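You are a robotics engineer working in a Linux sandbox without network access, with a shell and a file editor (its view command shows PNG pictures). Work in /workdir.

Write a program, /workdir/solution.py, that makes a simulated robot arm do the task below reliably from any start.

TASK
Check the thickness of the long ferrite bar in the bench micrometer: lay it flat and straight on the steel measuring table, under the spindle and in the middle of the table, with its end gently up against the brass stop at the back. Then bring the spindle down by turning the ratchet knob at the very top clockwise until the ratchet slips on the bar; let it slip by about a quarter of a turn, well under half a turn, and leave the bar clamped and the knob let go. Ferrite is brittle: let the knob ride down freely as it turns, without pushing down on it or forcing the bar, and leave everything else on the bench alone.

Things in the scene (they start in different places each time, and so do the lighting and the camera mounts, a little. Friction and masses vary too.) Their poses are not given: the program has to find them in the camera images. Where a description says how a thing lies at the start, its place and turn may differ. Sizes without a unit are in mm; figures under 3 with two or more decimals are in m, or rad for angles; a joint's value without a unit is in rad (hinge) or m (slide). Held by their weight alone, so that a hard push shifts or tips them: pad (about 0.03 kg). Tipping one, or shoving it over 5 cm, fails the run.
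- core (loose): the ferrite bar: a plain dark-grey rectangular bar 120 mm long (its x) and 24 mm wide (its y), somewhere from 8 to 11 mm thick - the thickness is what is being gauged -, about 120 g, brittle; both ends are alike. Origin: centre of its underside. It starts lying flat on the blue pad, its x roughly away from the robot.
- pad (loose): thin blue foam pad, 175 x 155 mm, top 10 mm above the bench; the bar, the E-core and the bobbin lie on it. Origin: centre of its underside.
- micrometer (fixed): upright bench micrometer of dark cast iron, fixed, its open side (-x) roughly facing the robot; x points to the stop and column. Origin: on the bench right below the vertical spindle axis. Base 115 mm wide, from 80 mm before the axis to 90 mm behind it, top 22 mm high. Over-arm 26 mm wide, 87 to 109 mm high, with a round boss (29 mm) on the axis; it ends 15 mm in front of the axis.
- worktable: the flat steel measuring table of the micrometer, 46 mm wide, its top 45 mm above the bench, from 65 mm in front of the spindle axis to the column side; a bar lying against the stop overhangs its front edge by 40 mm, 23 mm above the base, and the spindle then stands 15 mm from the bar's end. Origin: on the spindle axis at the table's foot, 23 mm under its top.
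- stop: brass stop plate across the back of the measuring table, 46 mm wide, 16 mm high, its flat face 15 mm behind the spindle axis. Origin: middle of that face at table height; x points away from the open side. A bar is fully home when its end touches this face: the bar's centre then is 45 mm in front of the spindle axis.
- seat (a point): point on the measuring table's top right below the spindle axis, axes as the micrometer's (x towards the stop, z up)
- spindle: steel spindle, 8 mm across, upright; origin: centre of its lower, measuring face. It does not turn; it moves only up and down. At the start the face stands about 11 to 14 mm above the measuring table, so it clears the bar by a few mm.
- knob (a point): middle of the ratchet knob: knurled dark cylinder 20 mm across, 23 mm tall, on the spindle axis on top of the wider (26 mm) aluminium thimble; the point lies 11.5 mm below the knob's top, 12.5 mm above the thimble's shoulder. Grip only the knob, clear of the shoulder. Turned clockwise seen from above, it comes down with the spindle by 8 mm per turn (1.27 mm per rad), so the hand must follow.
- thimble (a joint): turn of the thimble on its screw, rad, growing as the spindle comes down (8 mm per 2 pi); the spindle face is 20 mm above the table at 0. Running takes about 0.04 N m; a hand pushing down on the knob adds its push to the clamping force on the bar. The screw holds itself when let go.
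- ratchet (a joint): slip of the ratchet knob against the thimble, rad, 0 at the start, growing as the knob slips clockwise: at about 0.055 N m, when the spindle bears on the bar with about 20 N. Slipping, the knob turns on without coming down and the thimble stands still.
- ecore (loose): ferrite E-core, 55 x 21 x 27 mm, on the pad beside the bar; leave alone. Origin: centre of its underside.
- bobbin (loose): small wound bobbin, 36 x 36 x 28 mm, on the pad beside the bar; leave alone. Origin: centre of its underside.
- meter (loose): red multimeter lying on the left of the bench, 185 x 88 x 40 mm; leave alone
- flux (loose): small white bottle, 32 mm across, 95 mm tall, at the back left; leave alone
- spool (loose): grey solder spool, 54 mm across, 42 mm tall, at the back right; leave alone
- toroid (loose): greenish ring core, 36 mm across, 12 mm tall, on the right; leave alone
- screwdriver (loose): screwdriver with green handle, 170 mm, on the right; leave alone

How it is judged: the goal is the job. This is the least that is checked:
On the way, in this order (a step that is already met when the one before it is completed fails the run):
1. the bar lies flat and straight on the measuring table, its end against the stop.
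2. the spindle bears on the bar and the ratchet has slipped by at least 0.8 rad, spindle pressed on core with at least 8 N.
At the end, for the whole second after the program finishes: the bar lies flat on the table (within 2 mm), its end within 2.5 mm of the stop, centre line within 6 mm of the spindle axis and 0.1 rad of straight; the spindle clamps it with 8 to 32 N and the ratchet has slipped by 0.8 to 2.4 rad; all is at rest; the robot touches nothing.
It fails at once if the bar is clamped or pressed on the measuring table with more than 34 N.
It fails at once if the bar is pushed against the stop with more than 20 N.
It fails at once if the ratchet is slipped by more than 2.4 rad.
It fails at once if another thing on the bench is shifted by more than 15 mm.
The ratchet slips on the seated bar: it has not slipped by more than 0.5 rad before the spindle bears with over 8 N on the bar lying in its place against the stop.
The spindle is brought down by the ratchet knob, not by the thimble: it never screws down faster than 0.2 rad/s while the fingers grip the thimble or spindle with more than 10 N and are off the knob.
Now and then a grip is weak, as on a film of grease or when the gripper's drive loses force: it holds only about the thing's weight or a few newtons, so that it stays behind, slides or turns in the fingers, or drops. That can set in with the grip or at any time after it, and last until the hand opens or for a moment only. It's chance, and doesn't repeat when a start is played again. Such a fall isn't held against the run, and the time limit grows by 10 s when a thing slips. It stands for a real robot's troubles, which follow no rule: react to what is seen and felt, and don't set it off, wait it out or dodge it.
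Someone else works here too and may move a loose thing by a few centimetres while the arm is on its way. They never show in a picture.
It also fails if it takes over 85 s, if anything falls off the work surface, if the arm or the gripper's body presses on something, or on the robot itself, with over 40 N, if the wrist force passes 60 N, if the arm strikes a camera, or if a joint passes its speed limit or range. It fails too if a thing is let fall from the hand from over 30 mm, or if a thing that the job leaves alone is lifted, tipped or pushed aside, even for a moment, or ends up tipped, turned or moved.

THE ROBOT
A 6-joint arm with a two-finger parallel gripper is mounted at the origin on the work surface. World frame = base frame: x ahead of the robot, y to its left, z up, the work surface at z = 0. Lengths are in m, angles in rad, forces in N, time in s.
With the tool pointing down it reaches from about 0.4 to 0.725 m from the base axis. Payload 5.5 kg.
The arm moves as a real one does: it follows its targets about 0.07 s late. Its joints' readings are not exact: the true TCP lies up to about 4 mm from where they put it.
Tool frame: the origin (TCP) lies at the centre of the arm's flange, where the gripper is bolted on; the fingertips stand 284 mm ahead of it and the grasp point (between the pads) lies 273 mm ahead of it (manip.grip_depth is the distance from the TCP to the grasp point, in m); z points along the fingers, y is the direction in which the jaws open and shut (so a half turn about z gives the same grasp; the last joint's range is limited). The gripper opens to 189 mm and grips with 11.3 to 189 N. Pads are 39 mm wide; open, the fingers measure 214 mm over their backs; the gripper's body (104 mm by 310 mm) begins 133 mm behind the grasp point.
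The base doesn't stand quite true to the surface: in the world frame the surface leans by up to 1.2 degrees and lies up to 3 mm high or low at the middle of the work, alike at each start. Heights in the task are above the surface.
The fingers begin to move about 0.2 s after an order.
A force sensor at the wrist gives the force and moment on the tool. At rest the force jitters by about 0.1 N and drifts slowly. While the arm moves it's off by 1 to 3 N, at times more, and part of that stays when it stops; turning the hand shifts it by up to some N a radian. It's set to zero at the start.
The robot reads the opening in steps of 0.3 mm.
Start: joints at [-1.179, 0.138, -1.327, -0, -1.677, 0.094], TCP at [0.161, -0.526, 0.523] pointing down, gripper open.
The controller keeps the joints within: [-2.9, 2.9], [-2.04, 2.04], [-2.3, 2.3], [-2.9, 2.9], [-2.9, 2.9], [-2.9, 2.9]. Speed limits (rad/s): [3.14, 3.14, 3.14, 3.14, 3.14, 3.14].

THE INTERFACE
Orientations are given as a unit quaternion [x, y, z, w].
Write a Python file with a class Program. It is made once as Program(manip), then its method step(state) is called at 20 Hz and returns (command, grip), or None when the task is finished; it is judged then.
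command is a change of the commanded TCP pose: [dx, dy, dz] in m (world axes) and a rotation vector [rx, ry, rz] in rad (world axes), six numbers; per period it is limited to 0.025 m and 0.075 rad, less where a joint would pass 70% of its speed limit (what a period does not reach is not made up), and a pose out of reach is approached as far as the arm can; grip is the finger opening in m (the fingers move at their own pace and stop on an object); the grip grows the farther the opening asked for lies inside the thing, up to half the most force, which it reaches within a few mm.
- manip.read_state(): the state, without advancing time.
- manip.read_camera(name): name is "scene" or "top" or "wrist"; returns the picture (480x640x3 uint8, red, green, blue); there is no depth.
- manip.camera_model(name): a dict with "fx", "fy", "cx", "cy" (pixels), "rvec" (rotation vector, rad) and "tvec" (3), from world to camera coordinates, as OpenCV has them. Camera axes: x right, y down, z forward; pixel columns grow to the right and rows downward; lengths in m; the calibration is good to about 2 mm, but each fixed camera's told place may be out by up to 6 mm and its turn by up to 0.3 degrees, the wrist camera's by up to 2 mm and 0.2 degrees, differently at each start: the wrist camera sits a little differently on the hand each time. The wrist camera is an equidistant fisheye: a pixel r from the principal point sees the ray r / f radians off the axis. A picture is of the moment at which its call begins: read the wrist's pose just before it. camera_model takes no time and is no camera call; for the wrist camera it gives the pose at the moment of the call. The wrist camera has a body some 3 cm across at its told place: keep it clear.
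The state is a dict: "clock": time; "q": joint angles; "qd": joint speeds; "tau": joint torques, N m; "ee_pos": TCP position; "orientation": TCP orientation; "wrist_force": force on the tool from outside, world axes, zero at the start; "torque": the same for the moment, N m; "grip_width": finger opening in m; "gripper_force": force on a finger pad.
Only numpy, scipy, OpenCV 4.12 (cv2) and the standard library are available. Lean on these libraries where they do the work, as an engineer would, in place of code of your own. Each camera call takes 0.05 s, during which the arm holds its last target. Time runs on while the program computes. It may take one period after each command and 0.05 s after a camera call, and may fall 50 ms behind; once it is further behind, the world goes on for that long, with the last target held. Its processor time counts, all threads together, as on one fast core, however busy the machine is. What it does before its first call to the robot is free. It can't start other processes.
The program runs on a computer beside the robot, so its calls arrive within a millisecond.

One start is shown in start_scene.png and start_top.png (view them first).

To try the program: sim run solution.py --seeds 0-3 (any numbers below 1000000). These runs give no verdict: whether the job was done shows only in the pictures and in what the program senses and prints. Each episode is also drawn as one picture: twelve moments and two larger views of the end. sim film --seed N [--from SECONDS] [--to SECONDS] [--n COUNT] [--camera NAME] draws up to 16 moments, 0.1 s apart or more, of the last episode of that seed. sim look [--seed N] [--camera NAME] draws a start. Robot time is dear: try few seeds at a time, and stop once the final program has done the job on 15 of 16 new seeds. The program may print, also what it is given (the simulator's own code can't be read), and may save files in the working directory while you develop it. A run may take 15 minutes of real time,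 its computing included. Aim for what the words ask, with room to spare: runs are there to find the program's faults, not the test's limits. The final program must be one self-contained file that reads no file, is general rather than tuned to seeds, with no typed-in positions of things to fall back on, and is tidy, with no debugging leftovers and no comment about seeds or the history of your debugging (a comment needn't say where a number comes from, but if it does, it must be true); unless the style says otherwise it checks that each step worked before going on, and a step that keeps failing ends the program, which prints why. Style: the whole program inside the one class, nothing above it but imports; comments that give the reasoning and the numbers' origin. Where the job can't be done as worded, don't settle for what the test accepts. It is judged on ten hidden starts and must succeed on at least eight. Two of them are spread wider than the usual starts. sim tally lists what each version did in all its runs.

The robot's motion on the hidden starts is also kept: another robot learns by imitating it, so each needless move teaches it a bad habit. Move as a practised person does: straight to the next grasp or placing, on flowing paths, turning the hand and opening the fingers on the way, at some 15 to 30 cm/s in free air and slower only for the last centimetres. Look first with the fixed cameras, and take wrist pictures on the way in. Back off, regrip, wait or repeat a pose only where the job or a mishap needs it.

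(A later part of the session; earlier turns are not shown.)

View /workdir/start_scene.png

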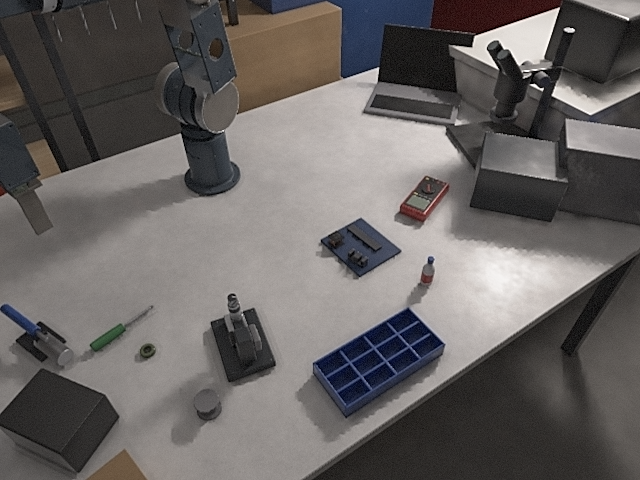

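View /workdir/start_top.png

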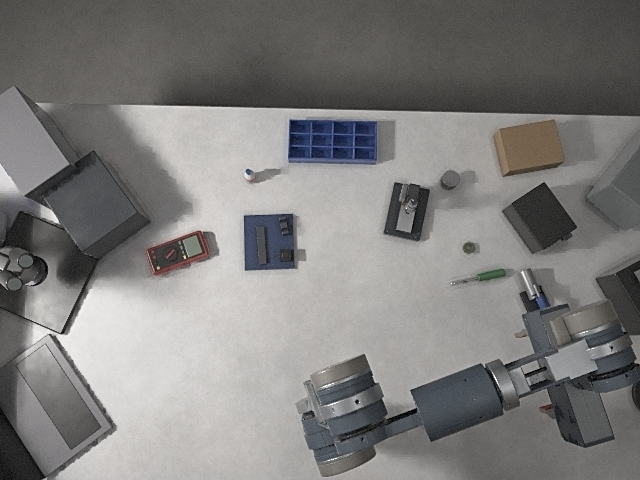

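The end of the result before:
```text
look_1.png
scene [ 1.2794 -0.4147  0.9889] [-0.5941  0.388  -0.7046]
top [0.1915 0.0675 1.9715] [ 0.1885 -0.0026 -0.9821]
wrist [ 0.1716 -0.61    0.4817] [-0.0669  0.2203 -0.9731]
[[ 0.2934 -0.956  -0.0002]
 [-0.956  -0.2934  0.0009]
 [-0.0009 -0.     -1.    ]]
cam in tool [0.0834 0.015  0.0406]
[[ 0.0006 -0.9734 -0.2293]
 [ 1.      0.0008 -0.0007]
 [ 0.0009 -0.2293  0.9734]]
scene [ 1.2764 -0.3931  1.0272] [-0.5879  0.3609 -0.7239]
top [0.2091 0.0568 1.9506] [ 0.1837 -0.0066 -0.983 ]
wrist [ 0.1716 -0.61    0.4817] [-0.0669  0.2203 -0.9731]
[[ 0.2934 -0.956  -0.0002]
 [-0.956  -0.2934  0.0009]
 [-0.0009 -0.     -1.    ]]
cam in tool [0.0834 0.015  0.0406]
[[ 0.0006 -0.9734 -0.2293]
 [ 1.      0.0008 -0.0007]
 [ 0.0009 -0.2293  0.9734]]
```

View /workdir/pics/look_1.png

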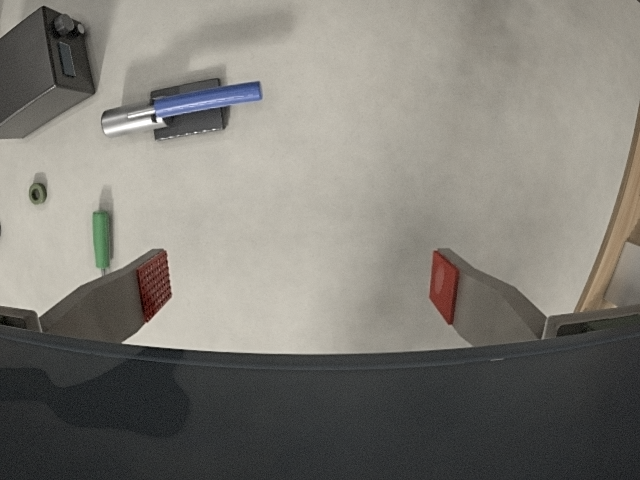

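```bash
cd /workdir; cat > a1.py <<'E'
import pickle,glob,numpy as np,cv2
from scipy.spatial.transform import Rotation as R
def proj(c,P):
    q=P@R.from_rotvec(c['rvec']).as_matrix().T+c['tvec']
    return np.stack([c['fx']*q[...,0]/q[...,2]+c['cx'],c['fy']*q[...,1]/q[...,2]+c['cy']],-1)
rows=[]
for f in sorted(glob.glob('d/s*.pkl')):
    o=pickle.load(open(f,'rb'))
    row=[]
    for n in ('scene','top'):
        X,Y=np.meshgrid(np.arange(.85,.35,-.001),np.arange(.4,-.4,-.001),indexing='ij')
        uv=proj(o[n][1],np.stack([X,Y,X*0+.015],-1)).astype('f4')
        row.append(cv2.remap(o[n][0],uv[...,0],uv[...,1],cv2.INTER_CUBIC))
    rows.append(np.hstack(row))
cv2.imwrite('v.png',np.vstack(rows)[...,::-1])
E
python3 a1.py; for s in 2 3 4 5 6 7; do sim look --seed $s --camera top; done; ls pics
```

View /workdir/v.png

```text
picture: /workdir/pics/look_2.png
picture: /workdir/pics/look_3.png
picture: /workdir/pics/look_4.png
picture: /workdir/pics/look_5.png
picture: /workdir/pics/look_6.png
picture: /workdir/pics/look_7.png
look_1.png
look_2.png
look_3.png
look_4.png
look_5.png
look_6.png
look_7.png
```

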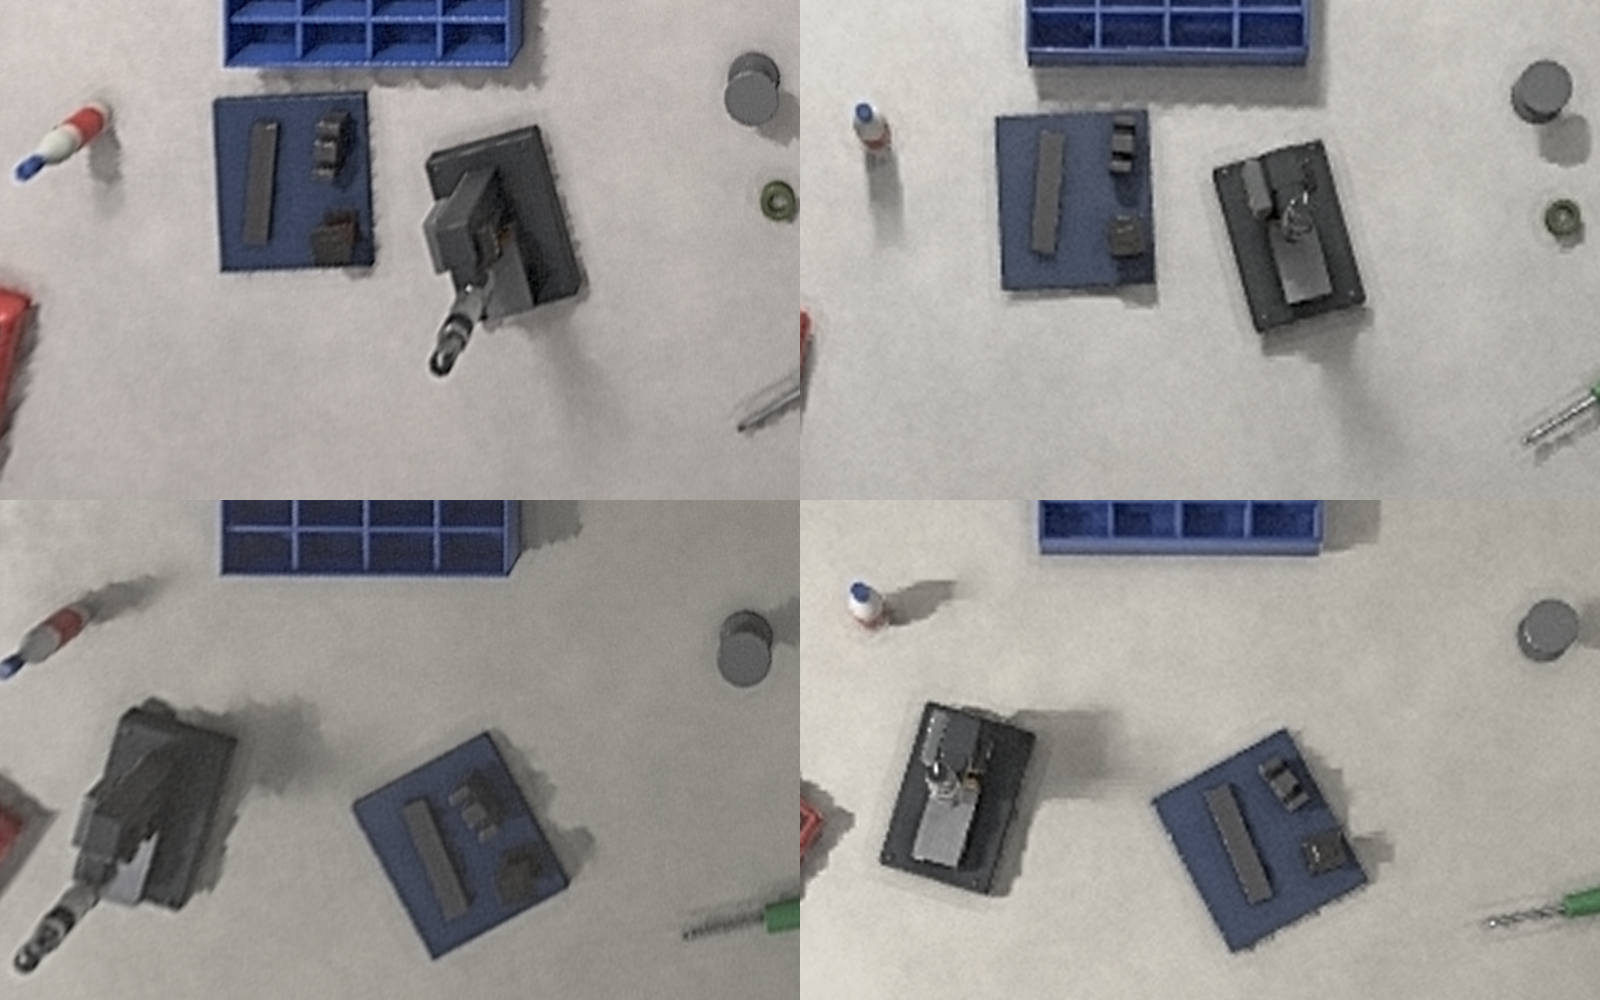

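```bash
cd /workdir; python3 -c "
import cv2,numpy as np
I=[cv2.imread(f'pics/look_{i}.png') for i in range(2,8)]
cv2.imwrite('v.png',np.vstack([np.hstack(I[:3]),np.hstack(I[3:])]))"
```

View /workdir/v.png

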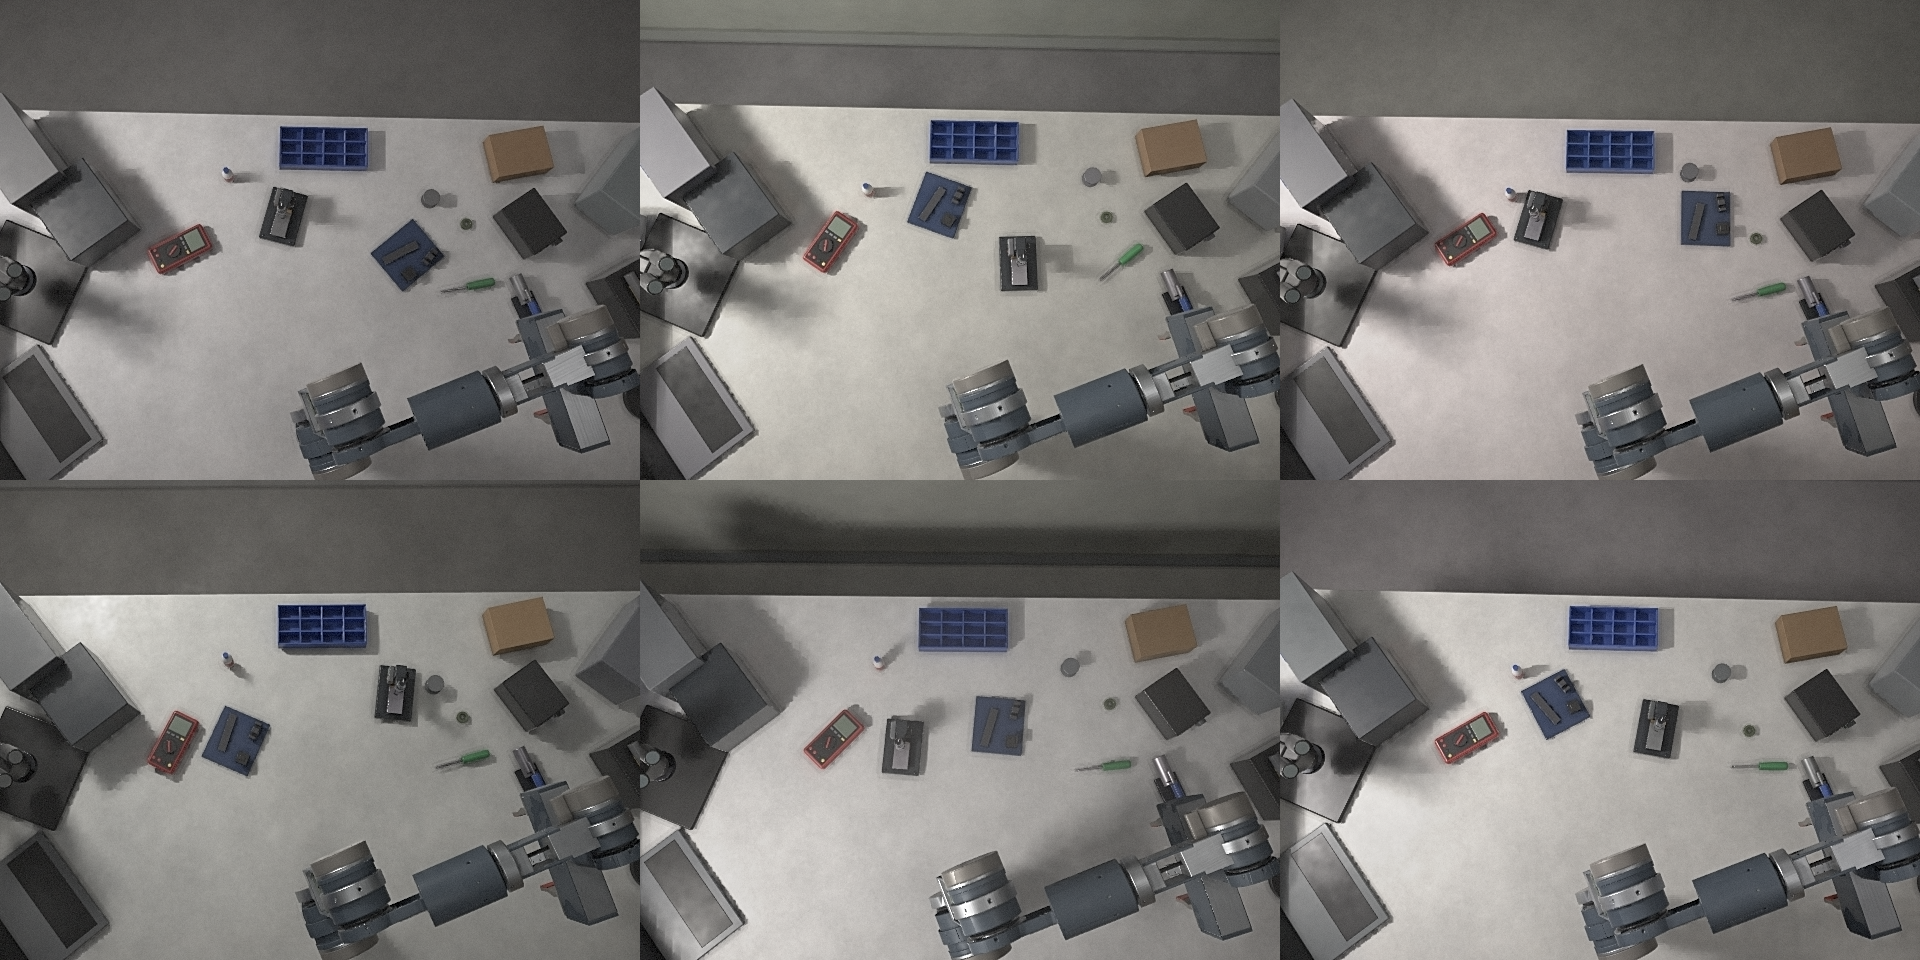

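```bash
cd /workdir; cat > probe1.py <<'E'
import numpy as np, cv2, pickle, time, os
from scipy.spatial.transform import Rotation as R
class Program:
    def __init__(s, m):
        s.m=m; s.g=s.run(); s.grip=.189; s.out=[]; s.log=[]
    def step(s, st):
        s.st=st
        s.log.append(st)
        if not hasattr(s,'p'):
            s.p=st['ee_pos'].copy(); s.R=R.from_quat(st['orientation'])
        try: p,yaw=next(s.g)
        except StopIteration:
            pickle.dump((s.out,s.log),open(f'd/w{s.tag}.pkl','wb')); return None
        Rn=R.from_euler('z',yaw)*R.from_euler('x',np.pi)
        p=p+[0,0,.284]
        c=np.r_[p-s.p,(Rn*s.R.inv()).as_rotvec()]
        s.p=p; s.R=Rn
        return c,s.grip
    def go(s,p,yaw):
        p=np.array(p);p0=s.p-[0,0,.284]; x=s.R.apply([1,0,0]); y0=np.arctan2(x[1],x[0])
        T=max(np.linalg.norm(p-p0)/.2,abs(yaw-y0)/.7,.5); n=int(T*20)
        for i in range(1,n+1):
            u=i/n; u=u*u*(3-2*u)
            yield p0+(p-p0)*u,y0+(yaw-y0)*u
        for i in range(6): yield p,yaw
    def snap(s,n):
        st=s.m.read_state(); c=s.m.camera_model(n); im=s.m.read_camera(n)
        s.out.append((n,im,c,st)); return im,c
    def run(s):
        s.snap('scene'); im,c=s.snap('top')
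        X,Y=np.meshgrid(np.arange(.25,.85,.002),np.arange(-.55,.55,.002),indexing='xy')
        q=np.stack([X,Y,X*0+.02],-1)@R.from_rotvec(c['rvec']).as_matrix().T+c['tvec']
        o=cv2.remap(im,(c['fx']*q[...,0]/q[...,2]+c['cx']).astype('f4'),(c['fy']*q[...,1]/q[...,2]+c['cy']).astype('f4'),1).astype('f4')
        blue=(o[...,2]-o[...,0])/(o.sum(-1)+1)>.08
        dark=(o.mean(-1)<.6*np.median(o))&~blue
        def find(mask,size):
            best=None
            for k in cv2.findContours(cv2.morphologyEx(mask.astype('u1'),cv2.MORPH_OPEN,np.ones((3,3))),0,1)[0]:
                (u,v),(w,h),a=cv2.minAreaRect(k)
                if w<h: w,h,a=h,w,a+90
                e=abs(w*2-size[0])+abs(h*2-size[1])
                if best is None or e<best[0]: best=(e,np.array([.25+u*.002,-.55+v*.002]),np.radians((a+90)%180-90))
            return best
        pad=find(blue,(175,155)); mic=find(dark,(170,115)); print(pad,mic)
        s.tag=f'{int(mic[1][1]*1000)}'
        d=np.array([np.cos(pad[2]),np.sin(pad[2])])
        yield from s.go([*(pad[1]-.03*d),.22],pad[2]); s.snap('wrist')
        s.grip=.06
        yield from s.go([*(pad[1]-.03*d),.12],pad[2]); s.snap('wrist')
        yield from s.go([*(pad[1]-.03*d),.06],pad[2]); s.snap('wrist')
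        yield from s.go([*(pad[1]-.03*d),.22],pad[2])
        d=np.array([np.cos(mic[2]),np.sin(mic[2])]); s.grip=.024
        yield from s.go([*(mic[1]-.16*d),.22],mic[2]); s.snap('wrist')
        yield from s.go([*(mic[1]-.16*d),.12],mic[2]); s.snap('wrist')
        yield from s.go([*(mic[1]-.14*d),.07],mic[2]); s.snap('wrist')
        yield from s.go([*(mic[1]-.11*d),.06],mic[2]); s.snap('wrist');s.snap('scene')
        s.grip=.06
        yield from s.go([*(mic[1]-.11*d),.23],mic[2]); s.snap('wrist')
        yield from s.go([*(mic[1]-.005*d),.23],mic[2]); s.snap('wrist');s.snap('scene')
E
sim run probe1.py --seeds 0-1; ls d pics
```

```text
seed 0: ran (14.1 s)
  peaks (forces smoothed over 0.04 s; joint_speed as a share of its limit): {'wrist_N': 6.26, 'joint_speed': 0.42}
  printed:
    (14.4705810546875, array([ 0.50908649, -0.0572872 ]), np.float64(0.48995735852376804)) (22.067398071289062, array([0.55159183, 0.23308551]), np.float64(-0.29318687177460534))
seed 1: ran (15.0 s)
  peaks (forces smoothed over 0.04 s; joint_speed as a share of its limit): {'wrist_N': 6.19, 'joint_speed': 0.27}
  printed:
    (24.505752563476562, array([0.64825342, 0.12815753]), np.float64(0.03702011545405471)) (19.720565795898438, array([ 0.60531406, -0.09020422]), np.float64(0.26761629754161415))
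seed 0 drawn, picture: /workdir/pics/film_4_0.png
seed 1 drawn, picture: /workdir/pics/film_4_1.png
2 run
d:
s0_863.pkl
s1_862.pkl
w-90.pkl
w233.pkl

pics:
film_4_0.png
film_4_1.png
look_1.png
look_2.png
look_3.png
look_4.png
look_5.png
look_6.png
look_7.png
```

```bash
cd /workdir; cat > a2.py <<'E'
import pickle,sys,numpy as np,cv2
for t in ('233','-90'):
    o,log=pickle.load(open(f'd/w{t}.pkl','rb'))
    I=[x[1][...,::-1] for x in o if x[0]=='wrist']
    cv2.imwrite(f'v{t}.png',np.vstack([np.hstack(I[i:i+3]) for i in (0,3,6)]))
E
python3 a2.py
```

View /workdir/v233.png

View /workdir/v-90.png

View /workdir/pics/film_4_0.png

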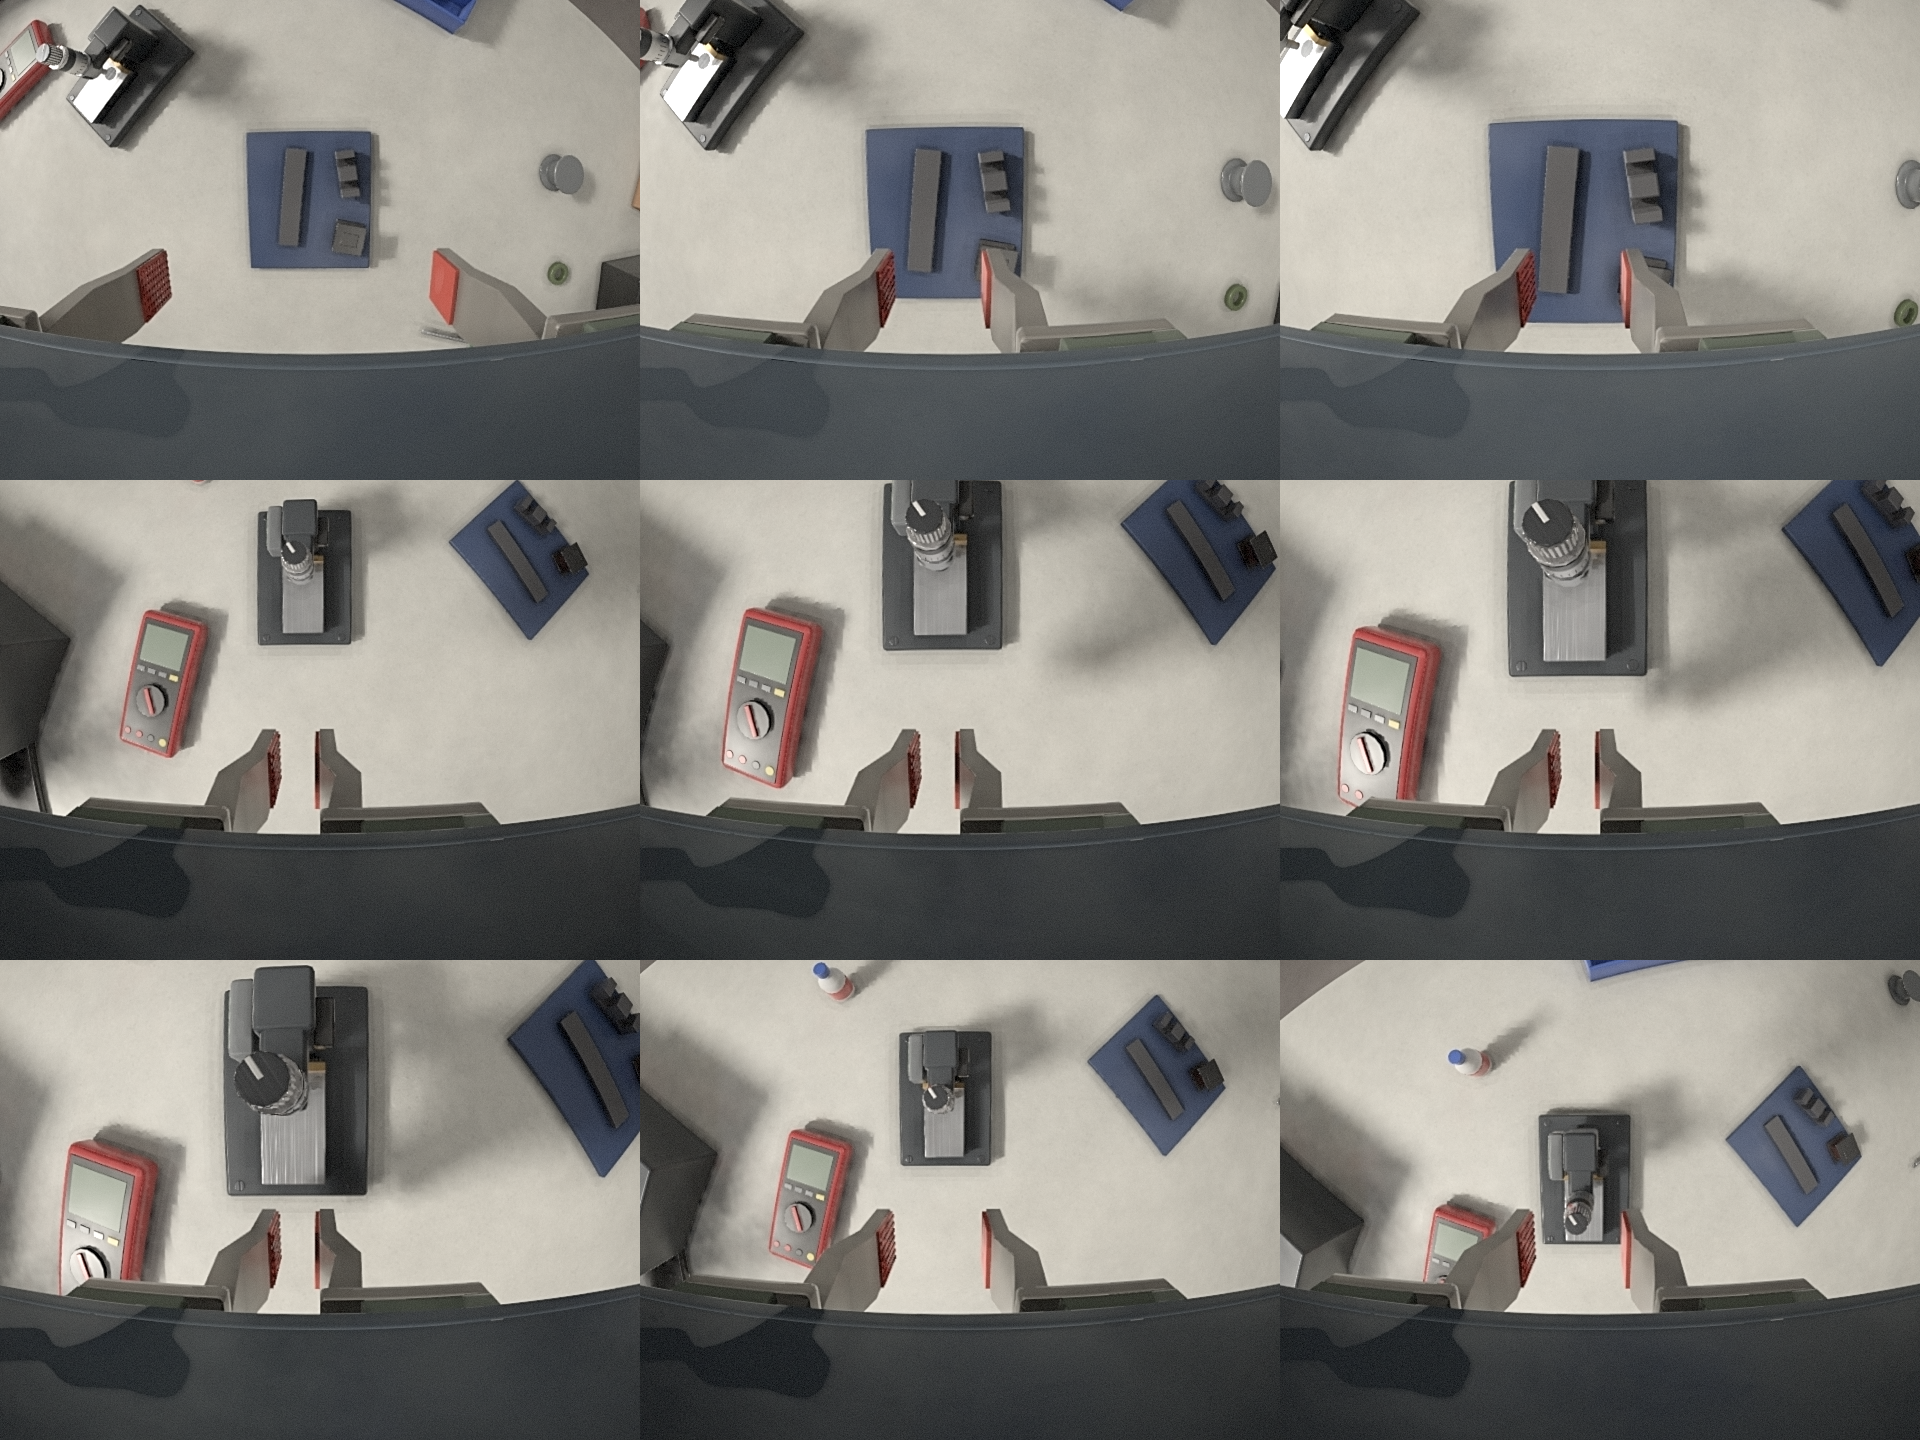

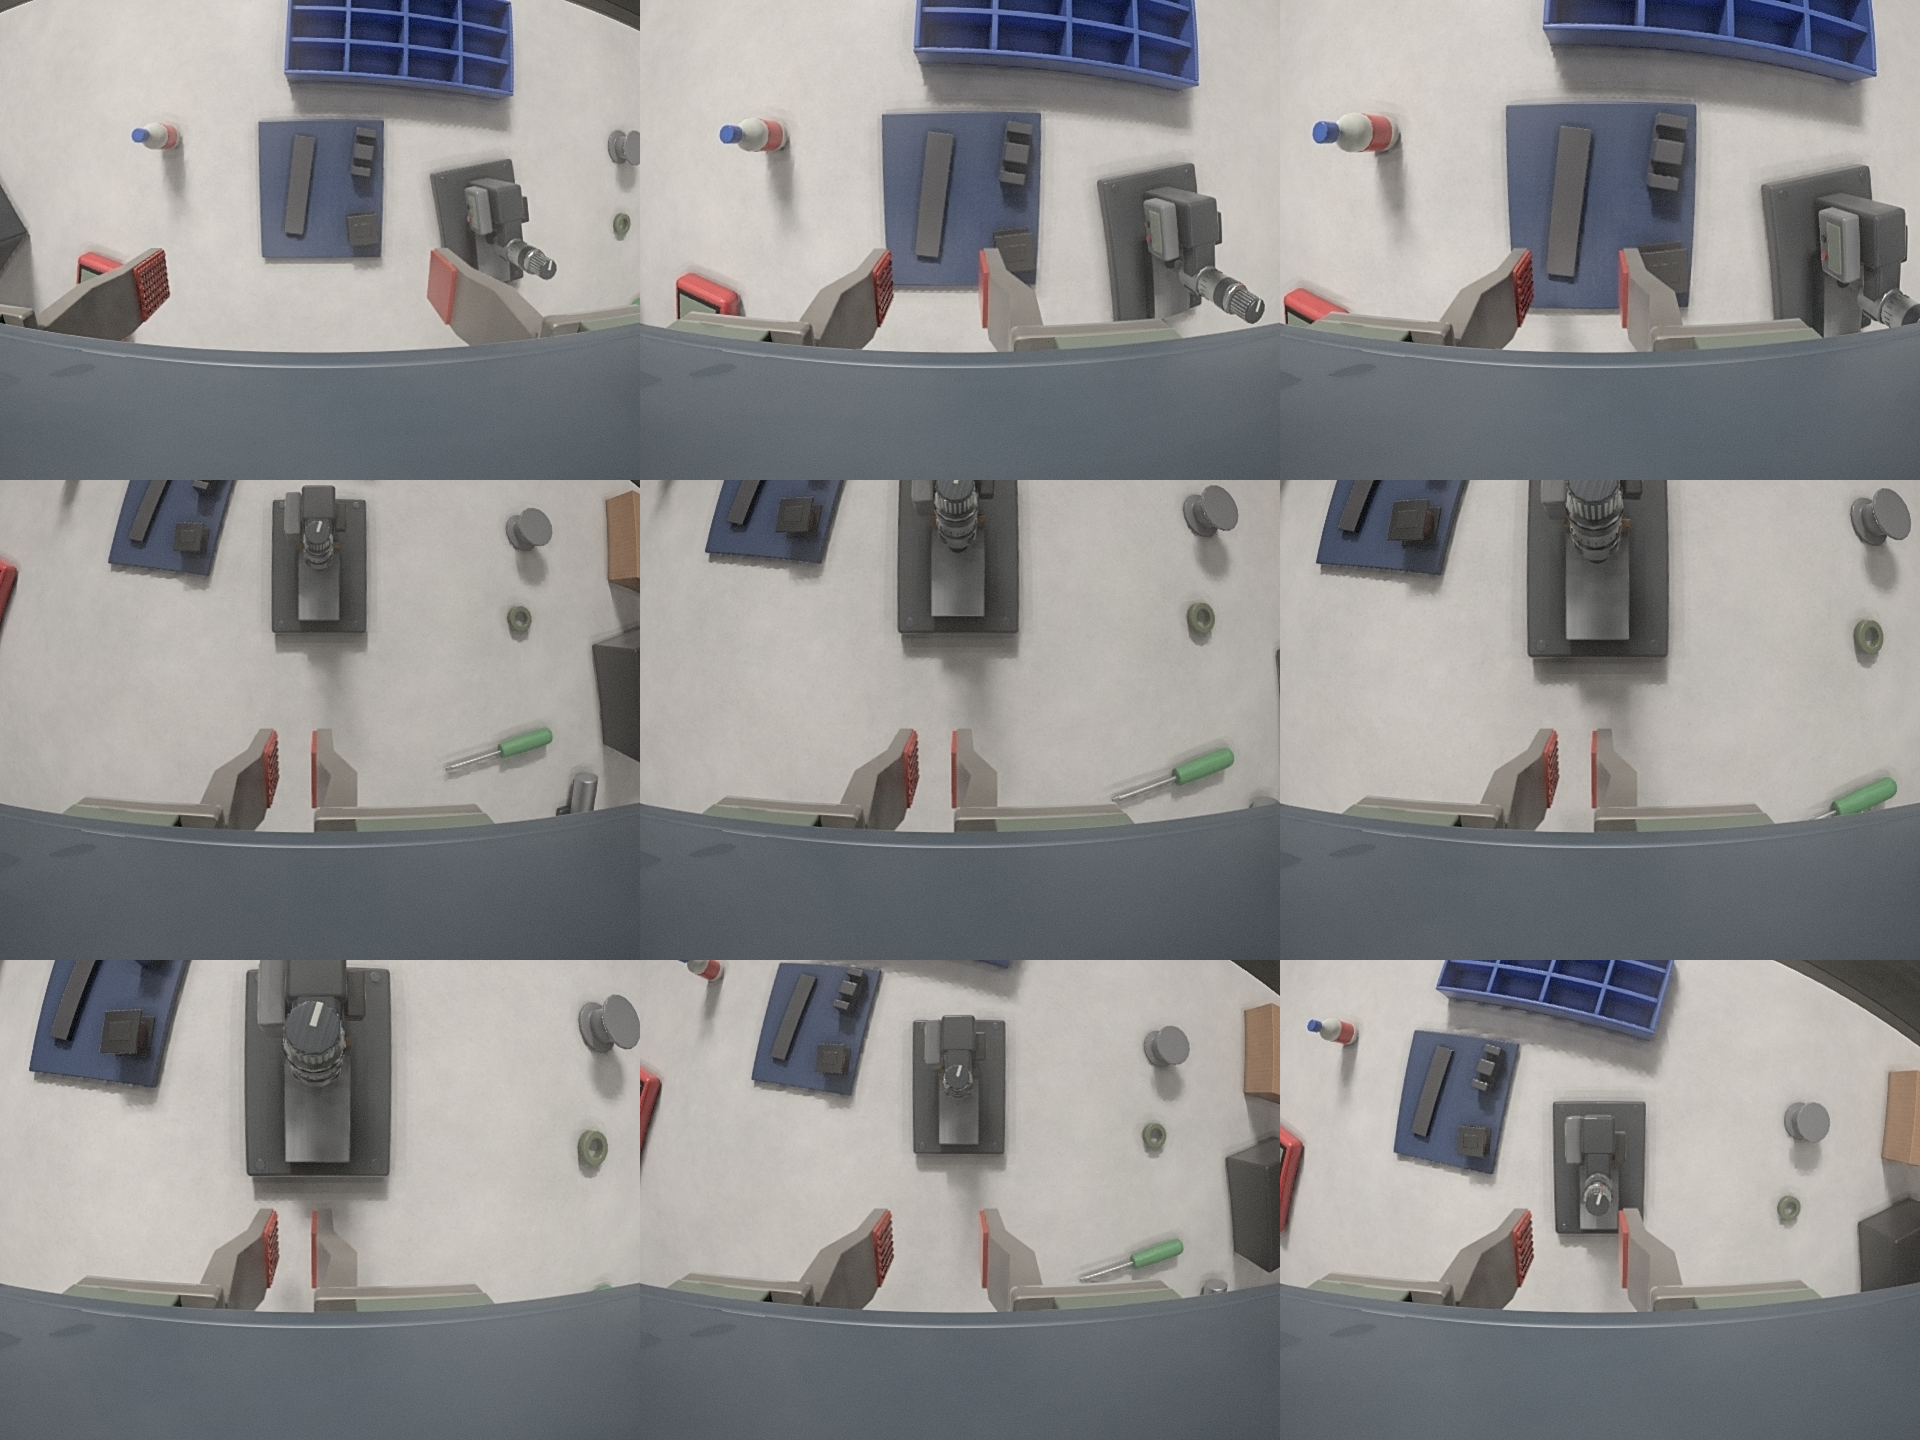

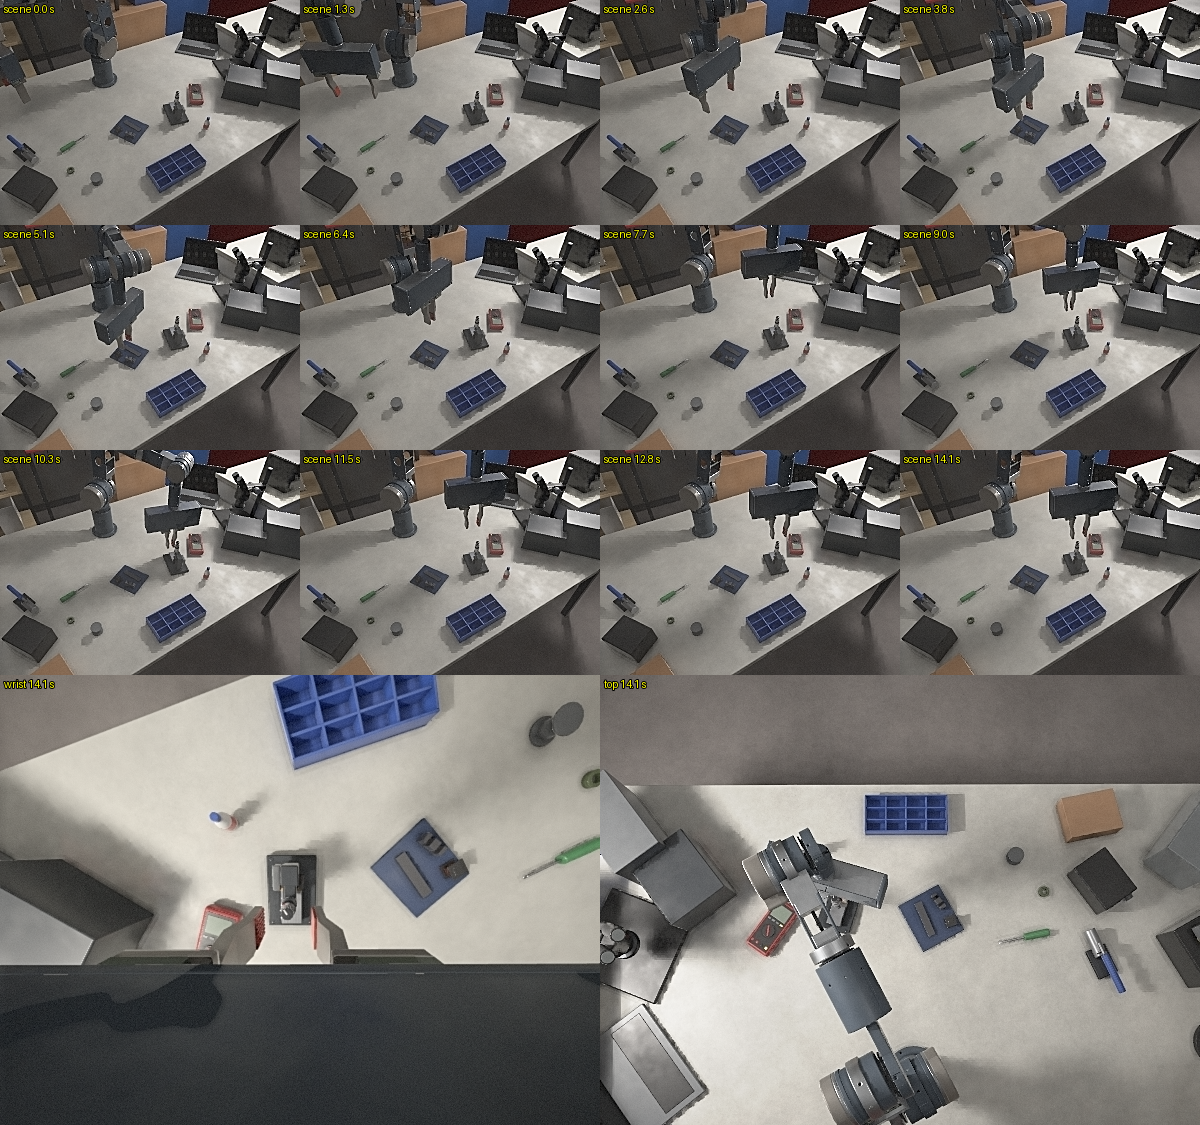

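```bash
cd /workdir; cat > a3.py <<'E'
import pickle,sys,numpy as np,cv2
rows=[]
for t in ('233','-90'):
    o,log=pickle.load(open(f'd/w{t}.pkl','rb'))
    I=[x[1][...,::-1] for x in o if x[0]=='wrist']
    S=[x[1][...,::-1] for x in o if x[0]=='scene']
    r=[cv2.resize(I[6][0:250,200:400],None,fx=3,fy=3,interpolation=2),cv2.resize(I[8][130:280,250:370],None,fx=5,fy=5,interpolation=2)]
    r.append(cv2.resize(I[0][0:250,0:200] if t=='233' else I[1][100:350,440:640],None,fx=3,fy=3,interpolation=2))
    rows.append(np.hstack(r))
cv2.imwrite('v.png',np.vstack(rows))
np.set_printoptions(precision=3,suppress=True,linewidth=200)
for s in log[::4]: print(round(s['clock'],2),s['ee_pos'],s['wrist_force'],s['torque'],s['grip_width'])
E
python3 a3.py
```

View /workdir/v.png

```text
0.0 [ 0.161 -0.526  0.522] [0. 0. 0.] [0.008 0.006 0.003] 0.18864
0.3 [ 0.163 -0.524  0.523] [-0.652 -1.166  0.54 ] [-0.159  0.062 -0.009] 0.18864
0.5 [ 0.171 -0.513  0.523] [-0.396  0.169  0.538] [-0.068  0.06  -0.005] 0.18864
0.7 [ 0.185 -0.493  0.522] [ 0.002 -0.361 -0.909] [-0.053  0.05  -0.013] 0.18864
0.9 [ 0.204 -0.466  0.521] [-0.166  0.054 -0.031] [-0.051  0.036  0.001] 0.18864
1.1 [ 0.227 -0.432  0.52 ] [-1.159 -0.083 -0.076] [-0.046  0.034 -0.01 ] 0.18864
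1.3 [ 0.254 -0.394  0.519] [-0.316  0.038  1.396] [-0.04   0.04   0.008] 0.18864
1.5 [ 0.284 -0.352  0.518] [ 0.264  0.124 -0.255] [-0.028  0.024  0.012] 0.18864
1.7 [ 0.316 -0.306  0.517] [-0.455 -0.059 -0.495] [-0.026  0.023  0.013] 0.18864
1.9 [ 0.349 -0.258  0.515] [1.109 1.39  1.254] [-0.015  0.017  0.016] 0.18864
2.1 [ 0.382 -0.208  0.514] [1.02  1.424 0.983] [-0.008 -0.029  0.017] 0.18864
2.3 [ 0.415 -0.158  0.51 ] [2.205 1.95  0.182] [-0.004 -0.005  0.018] 0.18864
2.5 [ 0.449 -0.11   0.508] [1.761 2.432 0.243] [ 0.003 -0.025  0.02 ] 0.18864
2.7 [ 0.482 -0.063  0.507] [1.11  0.884 0.987] [ 0.027 -0.03   0.03 ] 0.18864
2.9 [ 0.512 -0.019  0.506] [ 0.479  2.6   -0.001] [ 0.032 -0.039  0.041] 0.18864
3.1 [0.541 0.021 0.505] [ 0.862  2.162 -0.312] [ 0.03  -0.014  0.044] 0.18864
3.3 [0.566 0.056 0.504] [ 0.906  3.06  -0.495] [ 0.031 -0.045  0.052] 0.18864
3.5 [0.586 0.085 0.504] [ 0.611  3.133 -0.431] [ 0.047 -0.049  0.038] 0.18864
3.7 [0.602 0.107 0.503] [ 0.763  2.725 -1.254] [ 0.065 -0.012  0.051] 0.18864
3.9 [0.613 0.122 0.504] [ 0.606  3.399 -0.056] [ 0.075 -0.069  0.052] 0.18864
4.1 [0.618 0.127 0.504] [ 0.806  3.224 -0.33 ] [ 0.051 -0.039  0.055] 0.18864
4.3 [0.618 0.127 0.504] [ 0.483  2.721 -0.093] [-0.013 -0.003  0.047] 0.18864
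4.55 [0.619 0.127 0.498] [2.313 2.87  6.058] [ 0.011 -0.045  0.052] 0.18864
4.75 [0.62  0.128 0.445] [ 1.353  2.969 -1.087] [-0.023  0.026  0.041] 0.156096
4.95 [0.619 0.128 0.409] [ 0.461  2.226 -3.918] [-0.045 -0.002  0.019] 0.09648
5.15 [0.619 0.127 0.406] [0.835 2.616 0.387] [-0.017  0.006  0.055] 0.061056
5.4 [0.618 0.127 0.4  ] [0.487 2.198 3.037] [-0.005 -0.01   0.042] 0.059904
5.6 [0.618 0.127 0.368] [ 0.684  3.387 -1.091] [-0.015  0.016  0.058] 0.059904
5.8 [0.618 0.127 0.345] [ 0.764  2.601 -2.672] [-0.021  0.029  0.037] 0.059904
6.0 [0.618 0.127 0.344] [ 0.262  2.36  -0.112] [-0.02   0.027  0.048] 0.059904
6.25 [0.617 0.127 0.346] [ 0.4    3.189 -6.523] [-0.026  0.028  0.051] 0.059904
6.45 [0.617 0.127 0.39 ] [ 1.554  2.474 -2.215] [-0.001 -0.037  0.048] 0.059904
6.65 [0.618 0.127 0.452] [1.026 1.762 0.314] [-0.003 -0.07   0.047] 0.059904
6.85 [0.618 0.127 0.498] [0.593 3.071 3.57 ] [-0.014  0.01   0.053] 0.059904
7.05 [0.618 0.127 0.503] [ 1.033  2.517 -0.398] [-0.011  0.001  0.054] 0.059904
7.25 [0.618 0.127 0.503] [ 1.456  3.523 -1.853] [ 0.093 -0.11   0.034] 0.059904
7.45 [0.607 0.111 0.505] [2.166 4.427 0.968] [ 0.141 -0.116  0.039] 0.041472
7.65 [0.585 0.075 0.506] [0.805 2.732 0.396] [ 0.104 -0.076  0.053] 0.024192
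7.85 [0.554 0.028 0.506] [-0.289  4.317 -0.071] [ 0.038 -0.018  0.049] 0.023904
8.05 [ 0.521 -0.024  0.506] [-0.536  4.126 -1.132] [-0.038  0.022  0.066] 0.023904
8.25 [ 0.49  -0.072  0.506] [-1.022  2.548 -0.138] [-0.107  0.07   0.052] 0.023904
8.45 [ 0.466 -0.11   0.506] [ 0.624  2.023 -0.306] [-0.157  0.114  0.059] 0.023904
8.65 [ 0.453 -0.13   0.506] [-0.803  1.544 -0.005] [-0.219  0.129  0.06 ] 0.023904
8.85 [ 0.451 -0.132  0.505] [ 0.587  3.137 -0.112] [0.008 0.01  0.057] 0.023904
9.1 [ 0.451 -0.132  0.502] [0.137 2.794 4.826] [-0.004  0.024  0.046] 0.023904
9.3 [ 0.451 -0.133  0.459] [1.31  3.835 0.294] [0.003 0.012 0.047] 0.023904
9.5 [ 0.45  -0.132  0.412] [ 0.188  3.197 -5.556] [-0.002  0.042  0.064] 0.023904
9.7 [ 0.451 -0.132  0.406] [0.586 3.171 0.308] [0.003 0.009 0.057] 0.023904
9.95 [ 0.451 -0.133  0.404] [-0.588  3.334  3.076] [0.027 0.113 0.051] 0.023904
10.15 [ 0.46  -0.132  0.381] [0.498 2.618 1.393] [-0.021  0.031  0.052] 0.023904
10.35 [ 0.469 -0.128  0.357] [ 1.696  2.971 -2.289] [ 0.029 -0.125  0.051] 0.023904
10.55 [ 0.47  -0.127  0.354] [0.68  3.175 0.01 ] [0.    0.004 0.055] 0.023904
10.8 [ 0.47  -0.127  0.353] [-0.098  2.938  2.076] [-0.067  0.019  0.051] 0.023904
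11.0 [ 0.482 -0.123  0.347] [0.234 2.209 0.194] [-0.023 -0.     0.05 ] 0.023904
11.2 [ 0.497 -0.12   0.344] [ 2.012  3.556 -0.109] [ 0.036 -0.19   0.044] 0.023904
11.4 [ 0.499 -0.119  0.344] [0.61  3.003 0.102] [-0.008  0.006  0.047] 0.023904
11.7 [ 0.5   -0.119  0.345] [ 1.198  2.757 -2.847] [-0.018 -0.113  0.056] 0.023904
11.9 [ 0.5   -0.119  0.375] [ 0.317  3.628 -0.521] [0.01  0.004 0.066] 0.042624
12.1 [ 0.5   -0.119  0.431] [ 2.184  4.202 -1.891] [-0.006 -0.003  0.049] 0.059616
12.3 [ 0.5   -0.119  0.486] [1.393 3.087 2.071] [-0.016 -0.008  0.051] 0.059904
12.5 [ 0.499 -0.119  0.515] [0.261 3.324 3.442] [0.001 0.011 0.063] 0.059904
12.7 [ 0.499 -0.119  0.515] [0.425 3.216 0.577] [-0.003  0.003  0.052] 0.059904
12.95 [ 0.508 -0.117  0.515] [-3.775  2.24   1.343] [-0.164  0.581  0.062] 0.059904
13.15 [ 0.561 -0.103  0.514] [1.083 4.469 0.933] [ 0.02  -0.103  0.051] 0.059904
13.35 [ 0.599 -0.092  0.513] [ 5.168  4.171 -0.759] [ 0.143 -0.509  0.053] 0.059904
13.55 [ 0.6   -0.092  0.514] [0.595 3.063 0.082] [-0.009  0.005  0.064] 0.059904
```

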